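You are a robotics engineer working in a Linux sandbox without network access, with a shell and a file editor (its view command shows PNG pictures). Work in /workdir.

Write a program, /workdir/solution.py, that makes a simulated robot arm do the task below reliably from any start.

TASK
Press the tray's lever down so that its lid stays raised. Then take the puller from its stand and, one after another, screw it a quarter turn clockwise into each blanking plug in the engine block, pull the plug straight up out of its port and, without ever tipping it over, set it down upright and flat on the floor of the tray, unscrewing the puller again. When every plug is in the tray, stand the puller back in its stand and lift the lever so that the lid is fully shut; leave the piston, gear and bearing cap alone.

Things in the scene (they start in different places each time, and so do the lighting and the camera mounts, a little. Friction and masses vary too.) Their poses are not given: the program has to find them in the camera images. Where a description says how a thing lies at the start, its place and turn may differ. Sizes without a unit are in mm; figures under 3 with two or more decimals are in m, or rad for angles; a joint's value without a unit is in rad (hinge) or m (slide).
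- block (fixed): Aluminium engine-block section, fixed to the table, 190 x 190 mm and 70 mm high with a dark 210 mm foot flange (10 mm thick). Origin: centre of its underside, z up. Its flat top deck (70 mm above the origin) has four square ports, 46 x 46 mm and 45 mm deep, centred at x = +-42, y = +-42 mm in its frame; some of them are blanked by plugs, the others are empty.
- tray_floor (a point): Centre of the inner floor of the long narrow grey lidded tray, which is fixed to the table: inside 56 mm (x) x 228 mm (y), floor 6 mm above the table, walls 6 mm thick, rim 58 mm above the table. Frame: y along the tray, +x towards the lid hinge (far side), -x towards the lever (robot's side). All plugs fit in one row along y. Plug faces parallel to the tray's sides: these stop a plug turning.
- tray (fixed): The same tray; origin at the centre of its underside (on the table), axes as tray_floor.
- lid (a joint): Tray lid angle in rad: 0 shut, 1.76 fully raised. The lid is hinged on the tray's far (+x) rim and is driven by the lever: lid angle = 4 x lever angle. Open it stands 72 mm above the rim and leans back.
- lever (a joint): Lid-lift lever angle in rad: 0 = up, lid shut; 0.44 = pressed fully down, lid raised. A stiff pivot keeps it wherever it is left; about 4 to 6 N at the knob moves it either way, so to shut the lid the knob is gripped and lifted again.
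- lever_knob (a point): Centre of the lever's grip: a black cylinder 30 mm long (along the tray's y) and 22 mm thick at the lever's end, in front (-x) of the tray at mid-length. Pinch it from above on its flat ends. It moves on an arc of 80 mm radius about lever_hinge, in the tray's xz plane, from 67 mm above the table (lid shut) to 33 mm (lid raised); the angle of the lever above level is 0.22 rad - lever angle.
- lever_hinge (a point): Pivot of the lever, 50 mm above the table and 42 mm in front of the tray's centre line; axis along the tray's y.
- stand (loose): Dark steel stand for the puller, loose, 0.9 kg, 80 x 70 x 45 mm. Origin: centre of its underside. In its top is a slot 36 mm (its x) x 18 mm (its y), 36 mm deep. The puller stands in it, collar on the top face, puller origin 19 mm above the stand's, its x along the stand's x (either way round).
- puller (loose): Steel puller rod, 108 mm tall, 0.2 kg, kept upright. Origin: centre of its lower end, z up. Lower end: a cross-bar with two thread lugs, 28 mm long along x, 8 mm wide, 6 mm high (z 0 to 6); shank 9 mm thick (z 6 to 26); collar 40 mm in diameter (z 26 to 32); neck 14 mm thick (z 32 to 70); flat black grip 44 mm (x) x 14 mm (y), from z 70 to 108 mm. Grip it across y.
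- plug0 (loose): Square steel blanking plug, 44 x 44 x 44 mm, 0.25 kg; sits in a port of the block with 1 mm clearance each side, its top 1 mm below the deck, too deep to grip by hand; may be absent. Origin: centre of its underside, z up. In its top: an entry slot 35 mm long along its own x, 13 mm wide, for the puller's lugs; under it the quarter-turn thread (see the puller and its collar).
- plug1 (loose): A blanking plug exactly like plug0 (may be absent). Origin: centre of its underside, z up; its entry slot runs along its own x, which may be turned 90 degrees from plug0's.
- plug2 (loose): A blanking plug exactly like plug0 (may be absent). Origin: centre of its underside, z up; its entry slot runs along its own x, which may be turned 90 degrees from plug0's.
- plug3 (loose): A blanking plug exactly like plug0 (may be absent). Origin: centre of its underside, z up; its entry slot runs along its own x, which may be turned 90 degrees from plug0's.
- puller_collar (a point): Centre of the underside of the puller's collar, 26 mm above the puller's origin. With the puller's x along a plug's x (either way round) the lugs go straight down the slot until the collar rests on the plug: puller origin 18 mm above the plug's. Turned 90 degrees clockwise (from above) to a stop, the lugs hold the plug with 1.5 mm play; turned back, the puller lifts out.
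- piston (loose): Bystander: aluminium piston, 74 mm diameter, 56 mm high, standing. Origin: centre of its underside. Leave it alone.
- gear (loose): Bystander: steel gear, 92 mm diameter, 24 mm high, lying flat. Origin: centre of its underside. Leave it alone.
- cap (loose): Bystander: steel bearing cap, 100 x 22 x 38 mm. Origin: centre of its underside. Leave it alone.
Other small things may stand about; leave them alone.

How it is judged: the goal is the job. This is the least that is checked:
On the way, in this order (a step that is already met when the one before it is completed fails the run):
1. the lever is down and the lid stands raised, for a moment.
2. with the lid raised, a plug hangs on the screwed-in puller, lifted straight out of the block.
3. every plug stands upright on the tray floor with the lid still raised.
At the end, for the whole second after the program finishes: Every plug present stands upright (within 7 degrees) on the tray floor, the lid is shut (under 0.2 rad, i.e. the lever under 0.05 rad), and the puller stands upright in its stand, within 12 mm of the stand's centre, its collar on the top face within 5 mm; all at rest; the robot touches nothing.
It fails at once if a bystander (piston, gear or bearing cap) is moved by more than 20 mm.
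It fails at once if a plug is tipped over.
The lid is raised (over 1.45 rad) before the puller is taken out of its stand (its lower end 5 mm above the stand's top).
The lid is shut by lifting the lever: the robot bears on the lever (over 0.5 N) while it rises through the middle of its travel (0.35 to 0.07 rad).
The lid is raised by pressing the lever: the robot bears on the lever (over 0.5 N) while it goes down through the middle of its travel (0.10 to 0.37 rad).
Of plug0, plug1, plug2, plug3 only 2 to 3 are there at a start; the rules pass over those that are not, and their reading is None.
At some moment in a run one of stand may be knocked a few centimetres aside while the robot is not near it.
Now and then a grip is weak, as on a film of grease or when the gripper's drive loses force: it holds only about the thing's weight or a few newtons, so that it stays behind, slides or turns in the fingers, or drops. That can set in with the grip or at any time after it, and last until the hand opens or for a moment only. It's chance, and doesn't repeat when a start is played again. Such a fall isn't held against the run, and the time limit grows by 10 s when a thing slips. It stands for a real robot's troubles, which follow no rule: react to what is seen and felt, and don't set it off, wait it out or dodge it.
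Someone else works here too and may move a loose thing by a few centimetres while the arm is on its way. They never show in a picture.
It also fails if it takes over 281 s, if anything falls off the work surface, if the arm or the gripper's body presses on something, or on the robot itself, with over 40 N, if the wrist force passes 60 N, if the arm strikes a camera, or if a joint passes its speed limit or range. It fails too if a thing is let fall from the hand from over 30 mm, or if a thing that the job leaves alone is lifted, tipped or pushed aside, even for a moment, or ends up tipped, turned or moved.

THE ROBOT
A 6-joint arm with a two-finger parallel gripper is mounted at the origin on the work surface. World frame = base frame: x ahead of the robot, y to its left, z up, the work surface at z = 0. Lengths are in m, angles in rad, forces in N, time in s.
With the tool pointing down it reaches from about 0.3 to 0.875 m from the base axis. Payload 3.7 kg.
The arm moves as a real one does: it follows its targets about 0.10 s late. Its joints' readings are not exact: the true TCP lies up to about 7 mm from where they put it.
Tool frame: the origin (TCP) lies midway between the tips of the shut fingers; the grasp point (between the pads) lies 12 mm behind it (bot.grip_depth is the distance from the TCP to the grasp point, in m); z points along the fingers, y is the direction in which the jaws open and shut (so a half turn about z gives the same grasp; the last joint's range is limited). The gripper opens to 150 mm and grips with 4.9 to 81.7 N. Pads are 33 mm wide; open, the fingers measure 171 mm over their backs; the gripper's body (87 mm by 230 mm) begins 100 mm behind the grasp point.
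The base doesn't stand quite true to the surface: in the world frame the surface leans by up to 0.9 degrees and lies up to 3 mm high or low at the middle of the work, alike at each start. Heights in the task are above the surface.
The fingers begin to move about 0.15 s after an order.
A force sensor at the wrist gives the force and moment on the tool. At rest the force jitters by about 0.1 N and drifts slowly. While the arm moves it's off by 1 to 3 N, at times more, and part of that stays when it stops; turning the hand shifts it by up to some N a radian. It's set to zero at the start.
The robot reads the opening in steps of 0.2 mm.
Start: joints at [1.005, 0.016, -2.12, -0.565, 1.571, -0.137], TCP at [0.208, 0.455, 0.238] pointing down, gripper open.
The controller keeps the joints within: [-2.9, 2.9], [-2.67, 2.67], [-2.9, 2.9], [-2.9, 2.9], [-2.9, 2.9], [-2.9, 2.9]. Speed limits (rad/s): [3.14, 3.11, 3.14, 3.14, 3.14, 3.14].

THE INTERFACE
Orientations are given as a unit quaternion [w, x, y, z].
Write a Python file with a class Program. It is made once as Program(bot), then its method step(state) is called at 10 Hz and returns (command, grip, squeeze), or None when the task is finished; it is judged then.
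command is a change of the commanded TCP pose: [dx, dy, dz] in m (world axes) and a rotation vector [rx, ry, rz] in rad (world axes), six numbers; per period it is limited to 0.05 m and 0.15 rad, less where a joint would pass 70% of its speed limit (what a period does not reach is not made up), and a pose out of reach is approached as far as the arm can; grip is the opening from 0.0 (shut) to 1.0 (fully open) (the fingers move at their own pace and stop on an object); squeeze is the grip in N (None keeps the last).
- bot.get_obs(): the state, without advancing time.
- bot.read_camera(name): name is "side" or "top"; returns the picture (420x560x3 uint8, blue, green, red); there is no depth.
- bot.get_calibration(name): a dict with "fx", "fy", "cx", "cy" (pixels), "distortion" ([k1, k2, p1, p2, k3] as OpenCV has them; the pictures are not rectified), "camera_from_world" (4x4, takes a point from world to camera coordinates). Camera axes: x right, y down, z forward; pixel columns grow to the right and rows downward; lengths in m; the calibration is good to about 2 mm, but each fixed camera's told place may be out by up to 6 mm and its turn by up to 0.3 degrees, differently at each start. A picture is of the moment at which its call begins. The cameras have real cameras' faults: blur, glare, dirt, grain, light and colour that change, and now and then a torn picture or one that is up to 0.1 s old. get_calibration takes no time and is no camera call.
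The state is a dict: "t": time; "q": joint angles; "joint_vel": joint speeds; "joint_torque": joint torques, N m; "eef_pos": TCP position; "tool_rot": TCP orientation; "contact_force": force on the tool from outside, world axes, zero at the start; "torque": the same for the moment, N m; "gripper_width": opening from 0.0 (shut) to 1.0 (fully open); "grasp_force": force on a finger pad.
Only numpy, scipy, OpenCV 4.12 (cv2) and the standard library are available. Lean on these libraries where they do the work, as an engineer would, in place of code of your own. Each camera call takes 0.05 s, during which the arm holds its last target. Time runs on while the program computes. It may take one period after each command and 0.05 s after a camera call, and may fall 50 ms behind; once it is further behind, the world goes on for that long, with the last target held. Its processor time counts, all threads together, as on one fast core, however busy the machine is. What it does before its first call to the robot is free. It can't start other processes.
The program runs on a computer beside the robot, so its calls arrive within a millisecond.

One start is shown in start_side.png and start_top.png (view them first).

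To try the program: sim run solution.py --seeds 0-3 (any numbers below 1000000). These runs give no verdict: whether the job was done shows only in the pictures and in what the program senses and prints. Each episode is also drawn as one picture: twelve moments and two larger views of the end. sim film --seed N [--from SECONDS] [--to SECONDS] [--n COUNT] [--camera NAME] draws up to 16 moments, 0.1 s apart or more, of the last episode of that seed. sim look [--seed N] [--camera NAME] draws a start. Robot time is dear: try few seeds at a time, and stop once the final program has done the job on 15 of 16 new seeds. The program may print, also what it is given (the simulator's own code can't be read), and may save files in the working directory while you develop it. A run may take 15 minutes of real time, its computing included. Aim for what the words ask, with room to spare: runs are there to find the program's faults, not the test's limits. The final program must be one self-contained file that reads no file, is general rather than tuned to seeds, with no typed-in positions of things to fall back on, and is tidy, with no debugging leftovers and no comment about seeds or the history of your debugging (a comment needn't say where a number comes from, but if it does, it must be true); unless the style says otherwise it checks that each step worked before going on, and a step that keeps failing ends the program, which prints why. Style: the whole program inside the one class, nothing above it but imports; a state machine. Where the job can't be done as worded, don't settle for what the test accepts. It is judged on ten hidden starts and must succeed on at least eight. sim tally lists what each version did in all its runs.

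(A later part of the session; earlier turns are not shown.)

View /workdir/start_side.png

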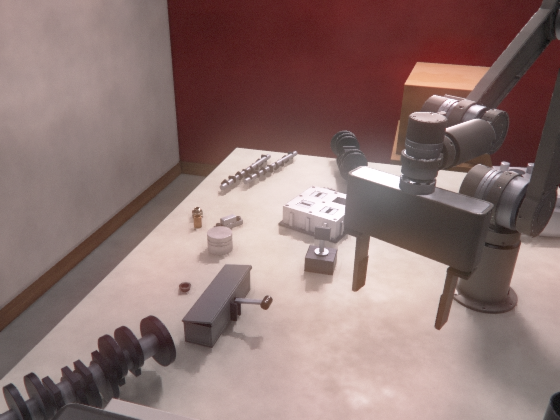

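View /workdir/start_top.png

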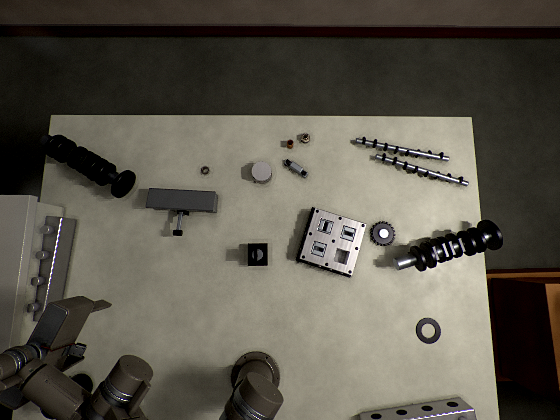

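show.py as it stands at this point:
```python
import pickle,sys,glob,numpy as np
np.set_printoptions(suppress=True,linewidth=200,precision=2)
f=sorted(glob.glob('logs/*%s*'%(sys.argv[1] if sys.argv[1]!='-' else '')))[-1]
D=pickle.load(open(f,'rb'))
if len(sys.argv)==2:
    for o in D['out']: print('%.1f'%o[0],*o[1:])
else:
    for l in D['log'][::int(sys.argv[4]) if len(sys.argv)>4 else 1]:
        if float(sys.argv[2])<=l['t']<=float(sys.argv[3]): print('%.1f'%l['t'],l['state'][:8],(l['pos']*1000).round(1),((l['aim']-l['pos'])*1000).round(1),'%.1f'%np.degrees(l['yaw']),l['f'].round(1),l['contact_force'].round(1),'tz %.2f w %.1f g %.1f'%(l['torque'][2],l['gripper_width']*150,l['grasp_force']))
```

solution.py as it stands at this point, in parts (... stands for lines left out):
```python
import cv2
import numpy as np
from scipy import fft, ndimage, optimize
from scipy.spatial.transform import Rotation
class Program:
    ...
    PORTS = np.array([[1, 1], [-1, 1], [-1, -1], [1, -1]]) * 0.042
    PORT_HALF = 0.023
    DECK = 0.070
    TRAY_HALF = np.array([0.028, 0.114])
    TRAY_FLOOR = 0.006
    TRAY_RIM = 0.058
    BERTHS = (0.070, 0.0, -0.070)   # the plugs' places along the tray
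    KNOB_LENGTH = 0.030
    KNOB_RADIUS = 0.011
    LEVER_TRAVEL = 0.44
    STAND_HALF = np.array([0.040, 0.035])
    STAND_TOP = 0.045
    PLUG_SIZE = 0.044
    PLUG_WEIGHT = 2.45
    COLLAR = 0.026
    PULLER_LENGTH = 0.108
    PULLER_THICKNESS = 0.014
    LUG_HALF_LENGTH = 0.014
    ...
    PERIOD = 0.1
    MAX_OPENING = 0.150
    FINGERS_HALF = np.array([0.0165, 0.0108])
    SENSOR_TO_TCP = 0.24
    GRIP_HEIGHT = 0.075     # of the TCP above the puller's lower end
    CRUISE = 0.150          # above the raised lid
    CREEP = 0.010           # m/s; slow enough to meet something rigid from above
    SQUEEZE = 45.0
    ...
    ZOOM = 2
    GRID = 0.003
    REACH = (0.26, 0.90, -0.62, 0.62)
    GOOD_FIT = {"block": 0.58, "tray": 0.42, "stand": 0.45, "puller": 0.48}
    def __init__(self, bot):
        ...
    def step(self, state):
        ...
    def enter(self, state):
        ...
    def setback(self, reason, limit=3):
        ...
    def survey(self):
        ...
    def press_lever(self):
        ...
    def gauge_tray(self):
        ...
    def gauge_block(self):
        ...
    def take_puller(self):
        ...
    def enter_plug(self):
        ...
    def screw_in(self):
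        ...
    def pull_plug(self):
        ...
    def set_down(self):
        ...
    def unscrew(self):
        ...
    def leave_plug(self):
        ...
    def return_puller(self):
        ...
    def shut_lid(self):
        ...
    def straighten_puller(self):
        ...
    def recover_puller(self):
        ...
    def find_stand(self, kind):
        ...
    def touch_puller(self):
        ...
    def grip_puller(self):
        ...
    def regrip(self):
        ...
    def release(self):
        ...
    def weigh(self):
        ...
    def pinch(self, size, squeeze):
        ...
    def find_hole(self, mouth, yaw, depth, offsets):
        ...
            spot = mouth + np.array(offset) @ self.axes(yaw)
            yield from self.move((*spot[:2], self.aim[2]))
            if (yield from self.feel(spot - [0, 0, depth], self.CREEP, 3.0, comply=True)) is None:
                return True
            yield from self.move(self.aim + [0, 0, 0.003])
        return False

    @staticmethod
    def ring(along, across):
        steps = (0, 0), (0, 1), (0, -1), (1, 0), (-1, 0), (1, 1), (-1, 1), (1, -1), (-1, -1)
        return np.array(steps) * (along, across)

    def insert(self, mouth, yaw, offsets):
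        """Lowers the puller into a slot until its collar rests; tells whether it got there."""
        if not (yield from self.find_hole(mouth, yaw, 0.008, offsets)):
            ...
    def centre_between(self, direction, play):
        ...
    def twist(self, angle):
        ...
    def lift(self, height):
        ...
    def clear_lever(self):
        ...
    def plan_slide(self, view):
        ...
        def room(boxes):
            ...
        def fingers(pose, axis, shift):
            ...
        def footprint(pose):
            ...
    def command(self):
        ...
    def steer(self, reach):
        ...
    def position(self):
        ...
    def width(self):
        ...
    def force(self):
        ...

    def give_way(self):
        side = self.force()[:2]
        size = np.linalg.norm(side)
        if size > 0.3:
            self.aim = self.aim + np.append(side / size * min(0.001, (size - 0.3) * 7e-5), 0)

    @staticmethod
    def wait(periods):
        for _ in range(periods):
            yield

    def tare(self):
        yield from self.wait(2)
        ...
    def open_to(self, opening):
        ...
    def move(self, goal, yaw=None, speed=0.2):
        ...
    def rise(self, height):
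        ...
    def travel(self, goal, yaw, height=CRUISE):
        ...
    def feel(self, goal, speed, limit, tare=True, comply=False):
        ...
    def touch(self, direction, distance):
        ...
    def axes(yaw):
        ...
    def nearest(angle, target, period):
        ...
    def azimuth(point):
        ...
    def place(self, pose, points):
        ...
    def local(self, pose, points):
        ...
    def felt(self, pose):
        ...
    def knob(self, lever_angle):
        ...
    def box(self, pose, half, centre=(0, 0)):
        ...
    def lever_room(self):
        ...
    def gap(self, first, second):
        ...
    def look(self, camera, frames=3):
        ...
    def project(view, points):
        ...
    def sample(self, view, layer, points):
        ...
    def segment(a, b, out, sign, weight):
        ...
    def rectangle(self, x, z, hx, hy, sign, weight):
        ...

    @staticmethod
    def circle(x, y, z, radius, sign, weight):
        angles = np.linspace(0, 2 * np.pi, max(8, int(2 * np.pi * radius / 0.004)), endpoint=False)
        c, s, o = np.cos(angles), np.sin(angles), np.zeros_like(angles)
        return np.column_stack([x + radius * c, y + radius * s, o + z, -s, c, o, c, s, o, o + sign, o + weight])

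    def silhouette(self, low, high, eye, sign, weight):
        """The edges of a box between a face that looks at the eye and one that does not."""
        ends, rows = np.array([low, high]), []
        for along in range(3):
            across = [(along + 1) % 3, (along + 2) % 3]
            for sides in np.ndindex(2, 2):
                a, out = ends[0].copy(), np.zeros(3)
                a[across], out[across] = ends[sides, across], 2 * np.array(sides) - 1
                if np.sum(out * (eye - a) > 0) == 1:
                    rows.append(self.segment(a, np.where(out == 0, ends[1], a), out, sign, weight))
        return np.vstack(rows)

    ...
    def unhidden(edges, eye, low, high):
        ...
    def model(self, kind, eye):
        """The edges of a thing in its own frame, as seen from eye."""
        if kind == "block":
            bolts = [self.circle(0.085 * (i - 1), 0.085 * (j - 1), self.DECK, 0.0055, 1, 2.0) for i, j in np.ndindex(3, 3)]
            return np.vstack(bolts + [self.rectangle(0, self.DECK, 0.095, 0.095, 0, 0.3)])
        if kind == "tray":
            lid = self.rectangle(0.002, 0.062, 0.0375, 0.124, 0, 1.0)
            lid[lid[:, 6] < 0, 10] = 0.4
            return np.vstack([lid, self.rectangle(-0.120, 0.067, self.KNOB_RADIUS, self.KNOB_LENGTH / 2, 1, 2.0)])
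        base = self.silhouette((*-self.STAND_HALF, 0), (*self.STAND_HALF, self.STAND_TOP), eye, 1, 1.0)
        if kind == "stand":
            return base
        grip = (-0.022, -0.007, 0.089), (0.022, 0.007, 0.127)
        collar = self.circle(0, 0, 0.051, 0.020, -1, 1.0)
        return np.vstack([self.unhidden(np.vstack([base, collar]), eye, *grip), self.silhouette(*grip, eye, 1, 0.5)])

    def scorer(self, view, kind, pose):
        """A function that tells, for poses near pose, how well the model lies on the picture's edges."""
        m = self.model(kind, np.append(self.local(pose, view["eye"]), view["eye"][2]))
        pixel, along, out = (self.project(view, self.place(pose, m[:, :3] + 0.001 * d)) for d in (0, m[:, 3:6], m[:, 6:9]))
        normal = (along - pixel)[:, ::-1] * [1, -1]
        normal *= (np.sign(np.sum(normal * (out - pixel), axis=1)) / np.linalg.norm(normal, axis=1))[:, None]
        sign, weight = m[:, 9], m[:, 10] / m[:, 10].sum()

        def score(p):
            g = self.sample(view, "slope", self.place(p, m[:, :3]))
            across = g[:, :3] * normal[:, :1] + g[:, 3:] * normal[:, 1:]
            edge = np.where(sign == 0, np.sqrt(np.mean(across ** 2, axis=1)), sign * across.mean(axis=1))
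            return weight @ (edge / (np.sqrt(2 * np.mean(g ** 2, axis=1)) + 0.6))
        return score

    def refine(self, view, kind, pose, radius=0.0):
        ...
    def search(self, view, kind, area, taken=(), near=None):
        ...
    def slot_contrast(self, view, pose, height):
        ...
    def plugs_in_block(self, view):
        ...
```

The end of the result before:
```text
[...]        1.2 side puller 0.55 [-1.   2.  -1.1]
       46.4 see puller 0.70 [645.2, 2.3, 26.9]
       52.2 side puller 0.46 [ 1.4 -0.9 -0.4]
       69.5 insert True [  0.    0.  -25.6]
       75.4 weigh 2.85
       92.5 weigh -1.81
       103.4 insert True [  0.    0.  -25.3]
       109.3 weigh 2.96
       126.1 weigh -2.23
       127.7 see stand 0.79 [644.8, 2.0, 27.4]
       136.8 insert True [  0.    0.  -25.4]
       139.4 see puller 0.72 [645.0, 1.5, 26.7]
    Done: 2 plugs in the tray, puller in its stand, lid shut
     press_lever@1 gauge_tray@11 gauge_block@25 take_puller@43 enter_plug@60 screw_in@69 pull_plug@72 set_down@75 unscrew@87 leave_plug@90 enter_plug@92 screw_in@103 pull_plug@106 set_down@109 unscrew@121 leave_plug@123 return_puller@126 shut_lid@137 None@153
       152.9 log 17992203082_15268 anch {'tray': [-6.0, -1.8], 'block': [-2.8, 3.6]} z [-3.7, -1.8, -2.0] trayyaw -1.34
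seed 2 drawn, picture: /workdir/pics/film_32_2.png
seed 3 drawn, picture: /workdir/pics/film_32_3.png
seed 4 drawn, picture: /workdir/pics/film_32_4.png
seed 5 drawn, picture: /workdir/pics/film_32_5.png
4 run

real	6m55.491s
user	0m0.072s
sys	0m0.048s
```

```bash
cd /workdir; python3 show.py 15264 80 85; python3 show.py 15264 | sed -n 8,60p; sim film --seed 4 --from 81 --to 85 --n 12
```

View /workdir/pics/film_32_4.png

```text
80.1 take_pul [427.8 118.7  16.3] [ 0.1 -0.1 -0.1] -19.5 [-0.  0.  0.] [0.2 0.5 0.1] tz -0.00 w 38.1 g 0.0
80.2 take_pul [427.9 118.7  16.4] [ 0.  -0.2 -0.2] -19.5 [-0.   0.  -0.1] [ 0.2  0.6 -0. ] tz -0.02 w 38.1 g 0.0
80.3 take_pul [427.9 118.7  16.4] [ 0.  -0.2 -0.3] -19.5 [-0.   0.  -0.1] [0.1 0.5 0. ] tz -0.00 w 35.7 g 0.0
80.4 take_pul [427.9 118.8  16.4] [ 0.  -0.2 -0.3] -19.5 [-0.   0.  -0.3] [ 0.2  0.5 -0.2] tz -0.00 w 31.8 g 0.0
80.5 take_pul [427.9 118.8  16.4] [ 0.  -0.2 -0.3] -19.5 [-0.   0.  -0.3] [-0.1  0.4 -0.2] tz -0.00 w 27.9 g 0.0
80.6 take_pul [427.9 118.7  16.4] [ 0.  -0.2 -0.3] -19.5 [-0.   0.  -0.1] [0.1 0.7 0. ] tz -0.01 w 24.9 g 0.0
80.7 take_pul [427.9 118.7  16.4] [ 0.  -0.1 -0.3] -19.5 [-0.2 -0.3  0. ] [-0.1  0.5  0.1] tz 0.00 w 22.8 g 0.3
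80.8 take_pul [427.9 118.6  16.4] [-0.  -0.1 -0.3] -19.5 [-0.4 -1.   0.8] [-0.5 -0.8  0.9] tz -0.00 w 20.9 g 0.7
80.9 take_pul [427.9 118.6  16.4] [-0.  -0.1 -0.3] -19.5 [-0.4 -1.2  1.1] [-0.4 -1.   1.2] tz -0.01 w 18.9 g 0.8
81.0 take_pul [427.9 118.5  16.4] [-0.1 -0.1 -0.3] -19.5 [-0.4 -1.2  1.1] [-0.5 -0.9  1.2] tz -0.01 w 16.8 g 0.8
81.1 take_pul [427.9 118.5  16.4] [-0.1 -0.2 -0.3] -19.5 [-0.4 -0.8 -1.7] [-0.4 -0.4 -1.6] tz -0.01 w 14.8 g 2.2
81.2 take_pul [427.9 118.6  16.4] [-0.1 -0.3 -0.3] -19.5 [-0.3 -0.5 -2.7] [-0.1  0.4 -2.6] tz -0.01 w 14.0 g 6.0
81.3 take_pul [427.9 118.6  16.4] [-0.1 -0.3 -0.3] -19.5 [-0.3 -0.6 -2.9] [-0.3 -0.1 -2.8] tz -0.01 w 14.0 g 6.0
81.4 take_pul [428.  118.7  16.5] [-0.2 -0.3 -0.4] -19.5 [-0.3 -0.4 -0.5] [-0.1  0.3 -0.4] tz -0.00 w 14.0 g 6.0
81.5 take_pul [428.  118.6  16.5] [-0.2 -0.3 -0.4] -19.5 [-0.2 -0.3 -0.2] [ 0.   0.1 -0.1] tz -0.01 w 14.0 g 6.0
81.6 take_pul [428.  118.6  16.5] [-0.2 -0.3 -0.4] -19.5 [-0.2 -0.2 -0.1] [-0.1  0.4 -0. ] tz -0.01 w 14.0 g 6.0
81.7 take_pul [428.  118.6  16.5] [-0.2 -0.3 -0.4] -19.5 [-0.4 -0.1  0.2] [-0.1  0.5  0.3] tz -0.01 w 14.0 g 17.3
81.8 take_pul [428.  118.6  16.5] [-0.2 -0.3 -0.4] -19.5 [-0.4 -0.1  0.2] [-0.2  0.6  0.3] tz -0.00 w 14.0 g 17.3
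81.9 take_pul [428.  118.6  16.5] [-0.3 -0.3 -0.4] -19.5 [-0.5 -0.1 -0.5] [-0.2  0.6 -0.4] tz -0.01 w 14.0 g 17.3
82.0 take_pul [428.  118.6  16.5] [-0.3 -0.2  0.6] -19.5 [-0.4 -0.  -0.4] [-0.4  0.6 -0.3] tz -0.01 w 14.0 g 17.3
82.1 take_pul [428.1 118.5  16.8] [-0.4 -0.2  1.4] -19.5 [-0.3 -0.5 -1.9] [-0.8 -0.  -1.8] tz -0.00 w 14.0 g 17.3
82.2 take_pul [427.7 118.5  17.5] [ 0.1 -0.2  1.7] -19.5 [ 0.2  0.5 -1.9] [ 0.5  1.  -1.8] tz -0.00 w 14.0 g 17.3
82.3 take_pul [427.5 118.5  18.5] [ 0.3 -0.2  1.7] -19.5 [ 0.1  0.4 -1.9] [ 0.5  1.1 -1.8] tz -0.01 w 14.0 g 17.3
82.4 take_pul [427.7 118.5  19.6] [ 0.1 -0.2  0.6] -19.5 [-0.1 -0.1 -1.6] [ 0.3  0.4 -1.5] tz -0.01 w 14.0 g 17.3
82.5 take_pul [427.8 118.5  20.5] [-0.  -0.2 -0.3] -19.5 [-0.2 -0.3 -1.8] [ 0.1  0.7 -1.7] tz -0.01 w 14.0 g 17.3
82.6 take_pul [427.9 118.5  20.6] [-0.1 -0.2  1.5] -19.5 [-0.2 -0.3 -1.4] [ 0.2  0.3 -1.3] tz -0.01 w 14.0 g 17.3
82.7 take_pul [427.7 118.5  20.7] [ 0.1 -0.1  3.4] -19.5 [ 0.2  0.4 -2.2] [ 0.3  1.1 -2.1] tz -0.01 w 14.0 g 17.3
82.8 take_pul [427.6 118.5  22.4] [ 0.1 -0.1  3.8] -19.5 [ 0.   0.2 -2.2] [ 0.7  0.8 -2.1] tz -0.01 w 14.0 g 17.3
82.9 take_pul [427.8 118.4  24.7] [-0.1 -0.1  3.4] -19.5 [-0.2 -0.3 -1.5] [-0.3  0.5 -1.4] tz -0.01 w 14.0 g 17.3
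83.0 take_pul [427.9 118.4  26.8] [-0.1 -0.1  3.3] -19.5 [-0.2 -0.4 -2.1] [-0.3  0.7 -2. ] tz -0.00 w 14.0 g 17.3
83.1 take_pul [427.9 118.4  28.8] [-0.1 -0.1  3.3] -19.5 [-0.1 -0.3 -1.7] [-0.3  0.4 -1.6] tz -0.00 w 14.0 g 17.3
83.2 take_pul [427.9 118.4  30.8] [-0.1 -0.1  3.3] -19.5 [-0.1 -0.2 -1.7] [-0.3  0.8 -1.6] tz -0.00 w 14.0 g 17.3
83.3 take_pul [427.9 118.4  32.8] [-0.1 -0.1  3.3] -19.5 [-0.1 -0.1 -2.1] [ 0.3  0.6 -2. ] tz -0.00 w 14.0 g 17.3
83.4 take_pul [427.9 118.4  34.8] [-0.1 -0.1  3.3] -19.5 [-0.  -0.  -1.8] [ 0.3  0.7 -1.7] tz -0.01 w 14.0 g 17.3
83.5 take_pul [427.9 118.4  36.8] [-0.1 -0.1  3.3] -19.5 [-0.   0.  -1.3] [ 0.3  0.2 -1.2] tz -0.00 w 14.0 g 17.3
83.6 take_pul [427.9 118.4  38.8] [-0.1 -0.1  3.4] -19.5 [ 0.   0.1 -1.3] [ 0.3  0.3 -1.2] tz -0.00 w 14.0 g 17.3
83.7 take_pul [427.9 118.4  40.8] [-0.1 -0.1  3.4] -19.5 [ 0.   0.1 -1.8] [-0.2  0.4 -1.7] tz -0.00 w 14.0 g 17.3
83.8 take_pul [427.9 118.4  42.8] [-0.1 -0.1  3.4] -19.5 [ 0.   0.2 -2.1] [-0.2  1.2 -2. ] tz -0.01 w 13.8 g 17.3
83.9 take_pul [427.9 118.4  44.8] [-0.1 -0.1  3.4] -19.5 [ 0.   0.1 -1.9] [ 0.2  0.7 -1.8] tz -0.01 w 13.8 g 17.3
84.0 take_pul [427.9 118.4  46.7] [-0.1 -0.1  1.4] -19.5 [ 0.   0.2 -1.7] [ 0.1  1.  -1.6] tz -0.00 w 13.3 g 17.3
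84.1 take_pul [429.1 118.6 124.4] [-1.3 -0.3  2.2] -19.5 [0.2 0.  1.1] [0.5 0.6 1.2] tz -0.01 w 3.4 g 0.0
84.2 take_pul [427.8 118.4 124.2] [-0.  -0.1 10.9] -19.5 [-0.   0.  -0.7] [-0.1  0.7 -0.6] tz 0.00 w 0.4 g 0.0
84.3 take_pul [426.7 118.3 127.1] [ 1.1  0.  16.5] -19.5 [-0.1  0.  -1.2] [ 0.4  0.7 -1.1] tz -0.00 w 0.4 g 0.0
84.4 take_pul [427.3 118.4 135.7] [ 0.5 -0.  11.5] -19.5 [ 0.1 -0.  -0.5] [ 0.9 -0.2 -0.4] tz -0.00 w 0.4 g 0.0
84.5 take_pul [428.5 118.5 144.6] [-0.7 -0.2  2.5] -19.5 [0.1 0.  0.5] [0.2 0.3 0.6] tz 0.00 w 0.4 g 0.0
84.6 take_pul [428.8 118.5 148.4] [-1.  -0.2 -1.3] -19.5 [0.  0.  0.4] [0.4 0.6 0.5] tz -0.01 w 0.4 g 0.0
84.7 take_pul [428.2 118.5 148.2] [-0.5  3.5 -1.1] -19.5 [-0.1  0.1 -0.4] [-0.1  0.5 -0.3] tz -0.01 w 0.4 g 0.0
84.8 take_pul [428.  118.9 147.8] [-0.2 13.9 -0.7] -19.5 [ 0.  -0.2 -0.2] [ 0.5  0.1 -0.1] tz -0.00 w 0.4 g 0.0
84.9 take_pul [427.6 123.5 147.3] [ 0.2 26.6 -0.2] -19.5 [-0.  -0.3  0.1] [ 1.  -0.4  0.2] tz -0.00 w 0.4 g 0.0
85.0 take_pul [427.8 135.3 147.4] [-0.1 37.3 -0.3] -19.5 [ 0.  -0.3  0.6] [ 0.  -0.1  0.7] tz 0.00 w 0.4 g 0.0
47.0 gauge_tray [626.7 208.4  42.6] [632.8 208.2  43.7]
49.7 gauge_tray [639.6 253.3  42.6] [639.6 233.8  42.8]
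56.8 gauge_block [ 481.5 -160.9   52.6] [ 481.7 -160.8   68. ]
60.1 gauge_block [ 434.5 -197.3   58. ] None
61.3 gauge_block [ 450.4 -199.3   58. ] [ 441.9 -198.3   57.6]
62.8 gauge_block [ 424.7 -196.    58. ] [ 428.7 -196.3   58.8]
64.7 gauge_block [ 438.7 -170.2   58. ] [ 436.7 -185.3   58.5]
66.4 gauge_block [ 433.2 -213.8   58. ] [ 434.1 -209.7   58.1]
76.3 take_puller [427.9 118.6 110.4] [428.9 118.8 124.1]
79.2 take_puller [427.9 118.6  44.1] None
82.6 take_puller [427.8 118.3  20.1] None
91.5 take_puller [430.1 123.8 110.1] [431.4 124.2 124.2]
94.5 take_puller [430.1 123.8  44.2] None
97.9 take_puller [429.5 122.1  20.2] None
99.5 take_puller [429.2 121.   48.2] None
106.9 enter_plug [ 529.1 -124.6   59. ] None
109.4 enter_plug [ 529.1 -124.6   29. ] [ 529.9 -125.    39.6]
112.5 pull_plug [ 527.1 -126.5   43.9] None
114.9 pull_plug [ 527.  -126.8   87.9] None
126.8 set_down [650.1 206.5  13.6] [651.4 206.8  20.3]
129.9 leave_plug [650.1 206.9  24.6] None
131.5 leave_plug [650.3 207.1  52.6] None
140.0 enter_plug [ 445.7 -114.2   59. ] None
142.5 enter_plug [ 445.8 -113.8   29. ] [ 446.5 -113.5   39.3]
145.6 pull_plug [ 446.3 -114.1   43.6] None
148.0 pull_plug [ 446.4 -114.1   87.6] None
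159.7 set_down [651.9 136.6  13.6] [652.8 136.8  20.5]
162.8 leave_plug [651.7 136.8  24.8] None
164.4 leave_plug [651.8 136.9  52.8] None
172.5 enter_plug [ 518.6 -208.    59. ] [ 519.3 -208.5   64.6]
174.4 enter_plug [ 515.6 -207.6   59. ] [ 516.4 -208.    64.6]
176.2 enter_plug [ 521.6 -208.4   59. ] [ 522.3 -208.4   65.3]
178.4 enter_plug [ 519.1 -204.    59. ] None
180.9 enter_plug [ 519.1 -204.    29. ] [ 519.7 -204.    39.6]
184.0 pull_plug [ 519.9 -205.1   43.9] None
186.4 pull_plug [ 520.7 -205.4   87.9] None
198.1 set_down [653.7  66.6  13.6] [654.7  66.7  20.7]
201.2 leave_plug [653.3  66.5  25. ] None
202.8 leave_plug [653.2  66.8  53. ] None
212.8 return_puller [427.6 118.9  34.2] None
215.3 return_puller [427.6 118.9   4.2] [428.3 119.   14.8]
224.0 shut_lid [531.8 133.5  22.1] None
230.2 shut_lid [531.9 134.   65. ] [532.7 134.1  59.7]
picture: /workdir/pics/part_0_4.png
```

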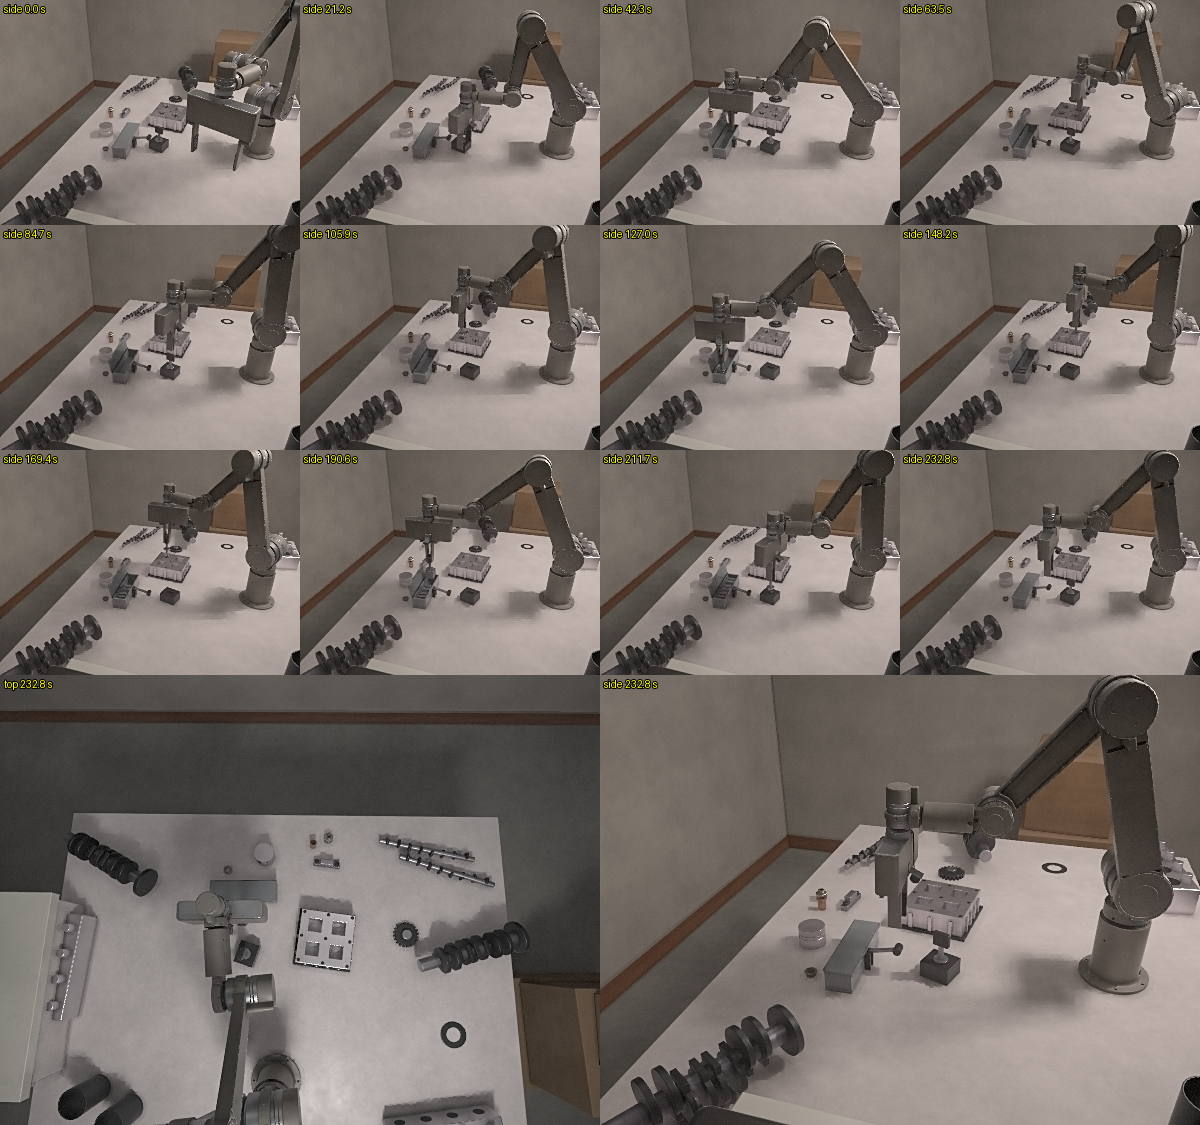

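```bash
cd /workdir; cat > t2.py <<'E'
import pickle,glob,numpy as np,cv2
from solution import Program
class P(Program):
    def model(s,kind,eye):
        grip = (-0.022, -0.007, 0.089), (0.022, 0.007, 0.127)
        if kind=='only':
            return np.vstack([s.unhidden(s.circle(0,0,.051,.02,-1,1.),eye,*grip), s.silhouette(*grip, eye, 1, 0.5)])
        if kind=='base': return s.unhidden(super().model('stand',eye),eye,*grip)
        return super().model(kind,eye)
p=P(None);T=[]
f=lambda x:(x*[1000,1000,57.3]).round(1).tolist()
def mk(g,Pm,e):
    g=g.astype('f4');im=cv2.merge([g]*3);soft=cv2.GaussianBlur(im,(0,0),1.3)
    return dict(projection=Pm,eye=e,grey=g,slope=cv2.merge([cv2.Sobel(soft, cv2.CV_32F, dx, 1 - dx, scale=0.25) for dx in (1, 0)]))
for fn in sorted(glob.glob('logs/*'))[-4:]:
    for t,c,g,Pm,e in pickle.load(open(fn,'rb'))['views']:
        if c!='top':continue
        v=mk(g,Pm,e);sc,j=p.search(v,'puller',(.35,.7,-.15,.2))
        b=p.refine(v,'base',j,.006);o=p.refine(v,'only',j,.006)
        print(fn[-9:-4],'%.0f'%t,'%.2f'%sc,f(j),'base %.2f'%b[0],f(b[1]-j),'only %.2f'%o[0],f(o[1]-j))
        if '15264' in fn:
            u=p.project(v,np.array([*j[:2],.05])).astype(int);T.append(cv2.resize(g[u[1]-45:u[1]+45,u[0]-45:u[0]+45].astype('f4')*16,None,fx=3,fy=3,interpolation=cv2.INTER_CUBIC))
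cv2.imwrite('z.png',np.hstack(T[-6:]).clip(0,255).astype('u1'))
class B:
    def get_calibration(s,n): return s.d['cal'][n]
    def read_camera(s,n): s.i=getattr(s,'i',0)+1; return s.d[n][s.i%5]
for s in range(24):
    b=B();b.d=pickle.load(open(f'data/s{s}.pkl','rb'));p=P(b);v=p.look('top');sc,j=p.search(v,'puller',(.35,.7,-.15,.2))
    b=p.refine(v,'base',j,.006);o=p.refine(v,'only',j,.006)
    print(s,'base %.2f'%b[0],f(b[1]-j),'only %.2f'%o[0],f(o[1]-j))
E
python3 t2.py
```

View /workdir/z.png

```text
15262 0 0.65 [566.9, -5.4, -14.4] base 0.77 [-0.4, 0.8, -1.0] only 0.47 [0.9, 0.6, 8.9]
15262 48 0.67 [583.7, -16.4, -14.5] base 0.79 [-0.5, 0.8, -0.6] only 0.44 [0.4, -0.0, 4.1]
15262 166 0.57 [583.1, -15.7, -14.5] base 0.81 [-0.2, 0.2, -0.7] only 0.17 [8.8, 1.7, -4.8]
15262 177 0.69 [582.5, -16.6, -14.1] base 0.80 [0.9, 0.9, -0.9] only 0.53 [-0.4, 0.3, 4.2]
15264 0 0.59 [488.1, 115.0, -19.4] base 0.74 [-2.0, -0.5, 1.0] only 0.38 [1.7, 1.3, 10.3]
15264 1 0.60 [488.1, 115.1, -19.2] base 0.75 [-2.0, -0.7, 0.9] only 0.36 [1.6, 2.8, 2.7]
15264 1 0.60 [488.1, 114.9, -19.3] base 0.75 [-2.0, -0.3, 1.2] only 0.37 [2.0, 2.7, 1.9]
15264 26 0.60 [427.8, 117.8, -17.0] base 0.78 [-1.9, -3.7, -2.1] only 0.31 [1.4, 0.5, 2.9]
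15264 71 0.61 [427.2, 115.5, -19.5] base 0.78 [-1.2, -1.4, 0.2] only 0.32 [1.9, 2.3, 4.1]
15264 86 0.58 [429.7, 120.8, -18.2] base 0.78 [-3.7, -6.6, -1.1] only 0.43 [1.1, 0.5, 1.0]
15264 206 0.51 [426.9, 115.1, -19.1] base 0.75 [0.0, 0.8, -0.4] only 0.22 [0.8, -10.2, 5.5]
15264 218 0.62 [427.8, 117.4, -19.5] base 0.78 [-1.0, -1.5, 0.4] only 0.40 [1.3, 5.0, 1.2]
15266 0 0.70 [452.4, 69.6, -5.8] base 0.77 [0.1, 0.6, -0.1] only 0.55 [-0.1, -0.7, -0.1]
15266 48 0.64 [438.2, 69.2, -5.5] base 0.78 [0.4, -0.2, -0.4] only 0.34 [0.6, 0.7, 6.6]
15266 167 0.51 [438.8, 68.4, -6.5] base 0.73 [-0.4, 0.6, 0.4] only 0.17 [-4.9, -8.5, 2.8]
15266 179 0.65 [437.5, 69.7, -5.2] base 0.77 [1.1, -0.7, -0.6] only 0.45 [-2.1, 0.4, 4.4]
15268 0 0.70 [621.3, 8.9, 26.0] base 0.79 [0.3, 0.6, 1.0] only 0.60 [-0.1, -0.7, -5.1]
15268 46 0.70 [645.3, 2.3, 27.0] base 0.78 [0.4, -0.0, 0.2] only 0.63 [-0.8, -1.0, -9.3]
15268 128 0.53 [643.7, 2.5, 26.7] base 0.79 [1.3, -0.5, 0.6] only 0.21 [-5.8, -1.0, -4.1]
15268 139 0.72 [645.1, 1.5, 26.7] base 0.80 [0.1, 0.6, 0.6] only 0.65 [-0.4, -1.2, -8.1]
0 base 0.70 [0.5, 0.5, 0.4] only 0.47 [0.9, -3.1, 8.9]
1 base 0.77 [0.1, 0.0, -0.2] only 0.64 [-0.2, 0.1, 2.1]
2 base 0.78 [-0.1, 0.9, -0.9] only 0.46 [0.9, 0.5, 7.2]
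3 base 0.76 [0.1, 0.6, 0.1] only 0.54 [-0.4, -0.5, -0.2]
4 base 0.74 [-2.1, -0.3, 1.1] only 0.35 [1.8, 3.0, 1.8]
5 base 0.78 [0.3, 0.6, 1.0] only 0.59 [-0.0, -0.8, -5.1]
6 base 0.79 [-1.3, -0.1, -0.1] only 0.42 [1.2, 3.3, -0.2]
7 base 0.81 [0.3, 0.1, -0.1] only 0.47 [-3.0, 0.3, 6.4]
8 base 0.80 [-0.0, 0.5, -0.1] only 0.41 [3.1, -0.1, 11.1]
9 base 0.77 [-0.3, 0.6, -1.6] only 0.47 [1.2, -0.0, 8.4]
10 base 0.79 [-1.5, -0.5, -1.3] only 0.64 [-0.0, 0.2, 5.1]
11 base 0.73 [0.3, -1.0, -0.3] only 0.50 [-1.6, 0.3, 5.8]
12 base 0.79 [-1.3, 0.3, 0.4] only 0.40 [1.3, -1.5, 2.6]
13 base 0.76 [0.5, -0.5, -0.4] only 0.61 [-0.5, 0.2, 4.0]
14 base 0.82 [-0.5, -0.3, 0.3] only 0.46 [3.0, 1.9, 3.7]
15 base 0.80 [-0.1, -0.1, -0.3] only 0.58 [0.4, -0.8, 6.6]
16 base 0.79 [-0.7, -0.2, 0.3] only 0.27 [2.0, -1.8, 4.5]
17 base 0.83 [-0.4, -0.2, 0.2] only 0.54 [0.8, -1.0, -3.1]
18 base 0.83 [-1.8, -0.0, 1.3] only 0.56 [0.7, -0.4, -1.9]
19 base 0.81 [0.1, -0.1, -0.9] only 0.38 [1.2, 1.1, 11.9]
20 base 0.81 [-0.2, -0.3, -0.0] only 0.59 [-0.4, 0.7, -2.6]
21 base 0.80 [0.6, 0.1, 0.1] only 0.56 [-1.2, 0.4, 0.4]
22 base 0.74 [0.8, 0.1, -0.3] only 0.75 [-0.6, -0.3, 1.4]
23 base 0.77 [-0.3, -0.0, -0.4] only 0.51 [-0.0, -0.3, 3.9]
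```

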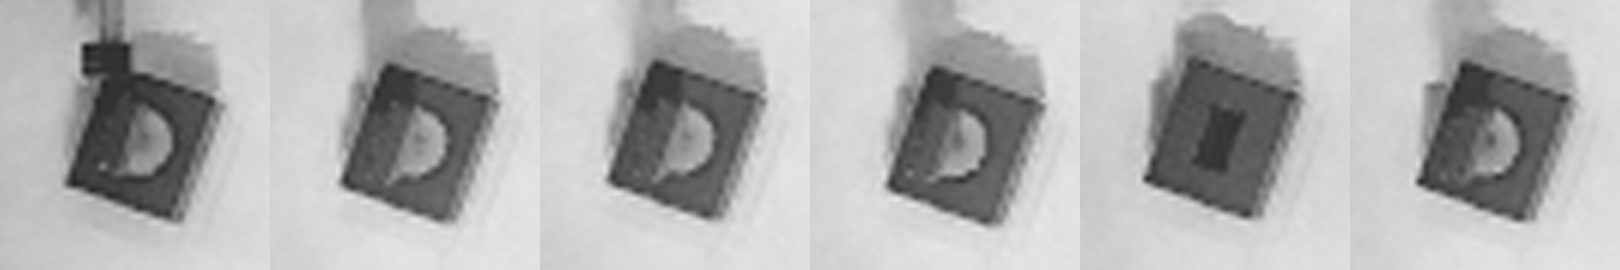

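```bash
cd /workdir; cat > pk.py <<'E'
import pickle,glob,sys,numpy as np
for fn in sorted(glob.glob('logs/*'))[-int(sys.argv[1]):]:
    L=pickle.load(open(fn,'rb'))['log'];m={}
    for l in L:
        f=np.linalg.norm(l['contact_force'])
        if f>m.get(l['state'],(0,))[0]: m[l['state']]=(f,l['t'])
    q=np.array([l['q'] for l in L])
    print(fn[-9:-4],' '.join('%s %.0f@%.0f'%(k[:9],*v) for k,v in m.items() if v[0]>15),'| qmax',np.abs(q).max(0).round(1))
    w=[(round(l['t'],1),round(l['grasp_force'])) for l in L if l['holding'] and l['grasp_force']<40]
    if w: print('   weak',w[:3],w[-1])
E
python3 pk.py 5; python3 - <<'E'
s=open('/workdir/solution.py').read()
a=s.index("        base = self.silhouette((*-self");b=s.index("    def scorer(")
s=s[:a]+'''        base = self.box_edges((*-self.STAND_HALF, 0), (*self.STAND_HALF, self.STAND_TOP), eye, 1.0)
        if kind == "stand":
            return base
        grip = (-0.022, -0.007, 0.089), (0.022, 0.007, 0.127)
        collar = self.circle(0, 0, 0.051, 0.020, -1, 0.6)
        return np.vstack([self.unhidden(np.vstack([base, collar]), eye, *grip), self.box_edges(*grip, eye, 0.3)])

'''+s[b:]
a=s.index("    def silhouette(");b=s.index("    @staticmethod\n    def unhidden")
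s=s[:a]+'''    def box_edges(self, low, high, eye, weight):
        """The visible edges of a dark box; those inside its outline count half."""
        ends, rows = np.array([low, high]), []
        for along in range(3):
            across = [(along + 1) % 3, (along + 2) % 3]
            for sides in np.ndindex(2, 2):
                a, out = ends[0].copy(), np.zeros(3)
                a[across], out[across] = ends[sides, across], 2 * np.array(sides) - 1
                faces = np.sum(out * (eye - a) > 0)
                if faces:
                    rows.append(self.segment(a, np.where(out == 0, ends[1], a), out, 2 - faces, weight / faces))
        return np.vstack(rows)

'''+s[b:]
open('/workdir/solution.py','w').write(s)
E
python3 t2.py 2>&1 | tail -1; sed -i 's/s.silhouette(\*grip, eye, 1, 0.5)/s.box_edges(*grip, eye, 0.5)/' t2.py; python3 t2.py
```

```text
14027 press_lev 22@10 gauge_tra 16@23 set_down 21@129 return_pu 23@144 shut_lid 25@158 | qmax [1.  0.6 2.5 1.5 1.6 2.1]
15262 press_lev 27@11 gauge_blo 30@38 enter_plu 15@71 set_down 19@89 shut_lid 26@189 | qmax [1.  0.7 2.6 1.6 1.6 1.8]
15264 press_lev 28@36 gauge_tra 23@47 gauge_blo 29@57 enter_plu 20@181 set_down 17@126 return_pu 32@215 shut_lid 24@230 | qmax [1.  0.7 2.6 1.6 1.6 2. ]
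   weak [(82.0, 17), (82.1, 17), (82.2, 17)] (84.0, 17)
15266 press_lev 30@10 gauge_tra 19@24 gauge_blo 26@33 enter_plu 20@107 set_down 22@161 return_pu 32@176 shut_lid 29@191 | qmax [1.  0.7 2.5 1.4 1.6 2.2]
15268 press_lev 29@11 gauge_tra 23@20 gauge_blo 40@37 enter_plu 23@69 set_down 21@121 return_pu 16@136 shut_lid 26@151 | qmax [1.  0.7 2.4 1.4 1.6 2. ]
AttributeError: 'P' object has no attribute 'silhouette'
15262 0 0.67 [566.4, -5.2, -14.6] base 0.74 [0.1, 0.2, -0.0] only 0.45 [1.4, 0.4, 8.9]
15262 48 0.69 [583.5, -16.4, -13.9] base 0.76 [-0.2, 0.5, -0.3] only 0.44 [0.8, 0.1, 3.3]
15262 166 0.63 [583.4, -16.5, -13.5] base 0.78 [-0.6, 0.9, -1.2] only 0.16 [-2.4, -3.2, 2.0]
15262 177 0.70 [583.1, -16.5, -13.5] base 0.76 [0.5, 0.2, -0.3] only 0.52 [-0.9, 0.0, 2.4]
15264 0 0.64 [487.0, 114.6, -18.7] base 0.74 [-0.9, -0.2, 0.3] only 0.38 [2.7, 0.9, 10.5]
15264 1 0.65 [487.0, 114.6, -18.7] base 0.74 [-0.9, -0.1, 0.4] only 0.37 [2.3, -0.1, 7.9]
15264 1 0.65 [487.0, 114.7, -18.5] base 0.74 [-0.9, -0.2, 0.3] only 0.39 [2.6, 0.9, 8.6]
15264 26 0.66 [426.5, 114.6, -19.2] base 0.75 [-0.4, -0.5, 0.4] only 0.35 [2.1, -1.1, -13.4]
15264 71 0.66 [426.6, 114.7, -19.1] base 0.75 [-0.5, -0.6, 0.2] only 0.36 [2.1, 0.6, -16.0]
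15264 86 0.65 [426.2, 114.9, -18.8] base 0.76 [-0.2, -0.9, 0.0] only 0.40 [4.4, 6.0, 0.4]
15264 206 0.59 [426.9, 115.5, -18.8] base 0.73 [0.2, 0.3, -0.2] only 0.22 [-3.5, -9.3, 2.9]
15264 218 0.67 [427.3, 116.7, -18.8] base 0.76 [-0.3, -0.8, 0.2] only 0.37 [1.7, 5.7, -0.0]
15266 0 0.71 [452.4, 69.2, -5.8] base 0.75 [0.0, 0.4, -0.0] only 0.54 [-0.3, -0.9, -0.3]
15266 48 0.68 [438.5, 68.6, -5.6] base 0.78 [0.1, -0.1, -0.4] only 0.35 [-0.0, -0.0, 9.7]
15266 167 0.57 [438.7, 68.3, -6.1] base 0.71 [-0.1, 0.2, -0.0] only 0.17 [-4.6, -9.2, 1.1]
15266 179 0.68 [437.8, 69.3, -5.4] base 0.76 [0.9, -0.7, -0.5] only 0.46 [-2.4, 0.9, 4.0]
15268 0 0.71 [621.0, 8.8, 26.2] base 0.77 [-0.3, 0.1, 0.4] only 0.59 [0.1, -0.6, -5.1]
15268 46 0.72 [645.3, 2.4, 26.8] base 0.77 [0.4, 0.1, 0.1] only 0.62 [-0.5, -1.3, -8.3]
15268 128 0.62 [644.3, 2.4, 26.8] base 0.78 [0.6, -0.3, 0.2] only 0.23 [-6.5, -0.6, -4.2]
15268 139 0.74 [644.9, 1.6, 26.7] base 0.78 [0.0, 0.4, 0.3] only 0.64 [-0.2, -1.5, -7.5]
0 base 0.68 [0.1, 0.3, -0.0] only 0.47 [0.4, -3.2, 8.3]
1 base 0.76 [-0.3, -0.1, -0.1] only 0.64 [0.1, 0.2, 1.2]
2 base 0.75 [-0.4, 0.9, -1.5] only 0.45 [1.3, 0.3, 8.5]
3 base 0.75 [0.1, 0.3, 0.1] only 0.54 [-0.5, -0.9, -0.1]
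4 base 0.74 [-1.0, 0.1, 0.7] only 0.38 [2.6, 1.2, 10.5]
5 base 0.77 [-0.3, 0.1, 0.4] only 0.59 [0.2, -0.7, -5.1]
6 base 0.78 [-1.0, 0.2, 0.2] only 0.42 [1.9, 3.0, 0.7]
7 base 0.80 [0.1, -0.1, -0.1] only 0.47 [-3.1, 0.4, 6.1]
8 base 0.79 [0.1, 0.2, -0.2] only 0.43 [3.0, -0.2, 11.3]
9 base 0.75 [-0.4, 0.1, -0.6] only 0.46 [1.6, -0.3, 8.2]
10 base 0.77 [-1.1, -0.4, -0.2] only 0.62 [0.4, 0.8, 4.4]
11 base 0.73 [-0.0, -0.6, -0.2] only 0.50 [-1.8, 0.7, 5.9]
12 base 0.78 [-0.8, 0.0, 0.2] only 0.41 [1.6, -2.1, 1.7]
13 base 0.76 [0.3, -0.2, -0.6] only 0.61 [-0.5, 0.4, 4.6]
14 base 0.82 [-0.3, -0.1, 0.3] only 0.46 [3.2, 2.0, 3.5]
15 base 0.79 [-0.1, -0.1, -0.1] only 0.57 [0.9, -0.3, 4.6]
16 base 0.79 [-0.5, -0.0, 0.1] only 0.35 [-0.2, 1.9, 27.3]
17 base 0.83 [-0.4, -0.1, 0.2] only 0.52 [1.1, -0.7, -3.4]
18 base 0.83 [-1.4, -0.0, 0.7] only 0.57 [1.1, -0.5, -3.1]
19 base 0.80 [0.1, 0.0, -0.3] only 0.41 [0.9, 1.0, 11.1]
20 base 0.81 [-0.3, -0.1, -0.2] only 0.58 [1.2, -0.4, 0.1]
21 base 0.77 [0.3, 0.1, 0.1] only 0.56 [-1.1, 0.3, -1.6]
22 base 0.71 [2.2, 0.6, -0.9] only 0.74 [0.3, 0.3, 0.8]
23 base 0.76 [-0.2, -0.0, -0.2] only 0.52 [0.4, -0.1, 5.5]
```

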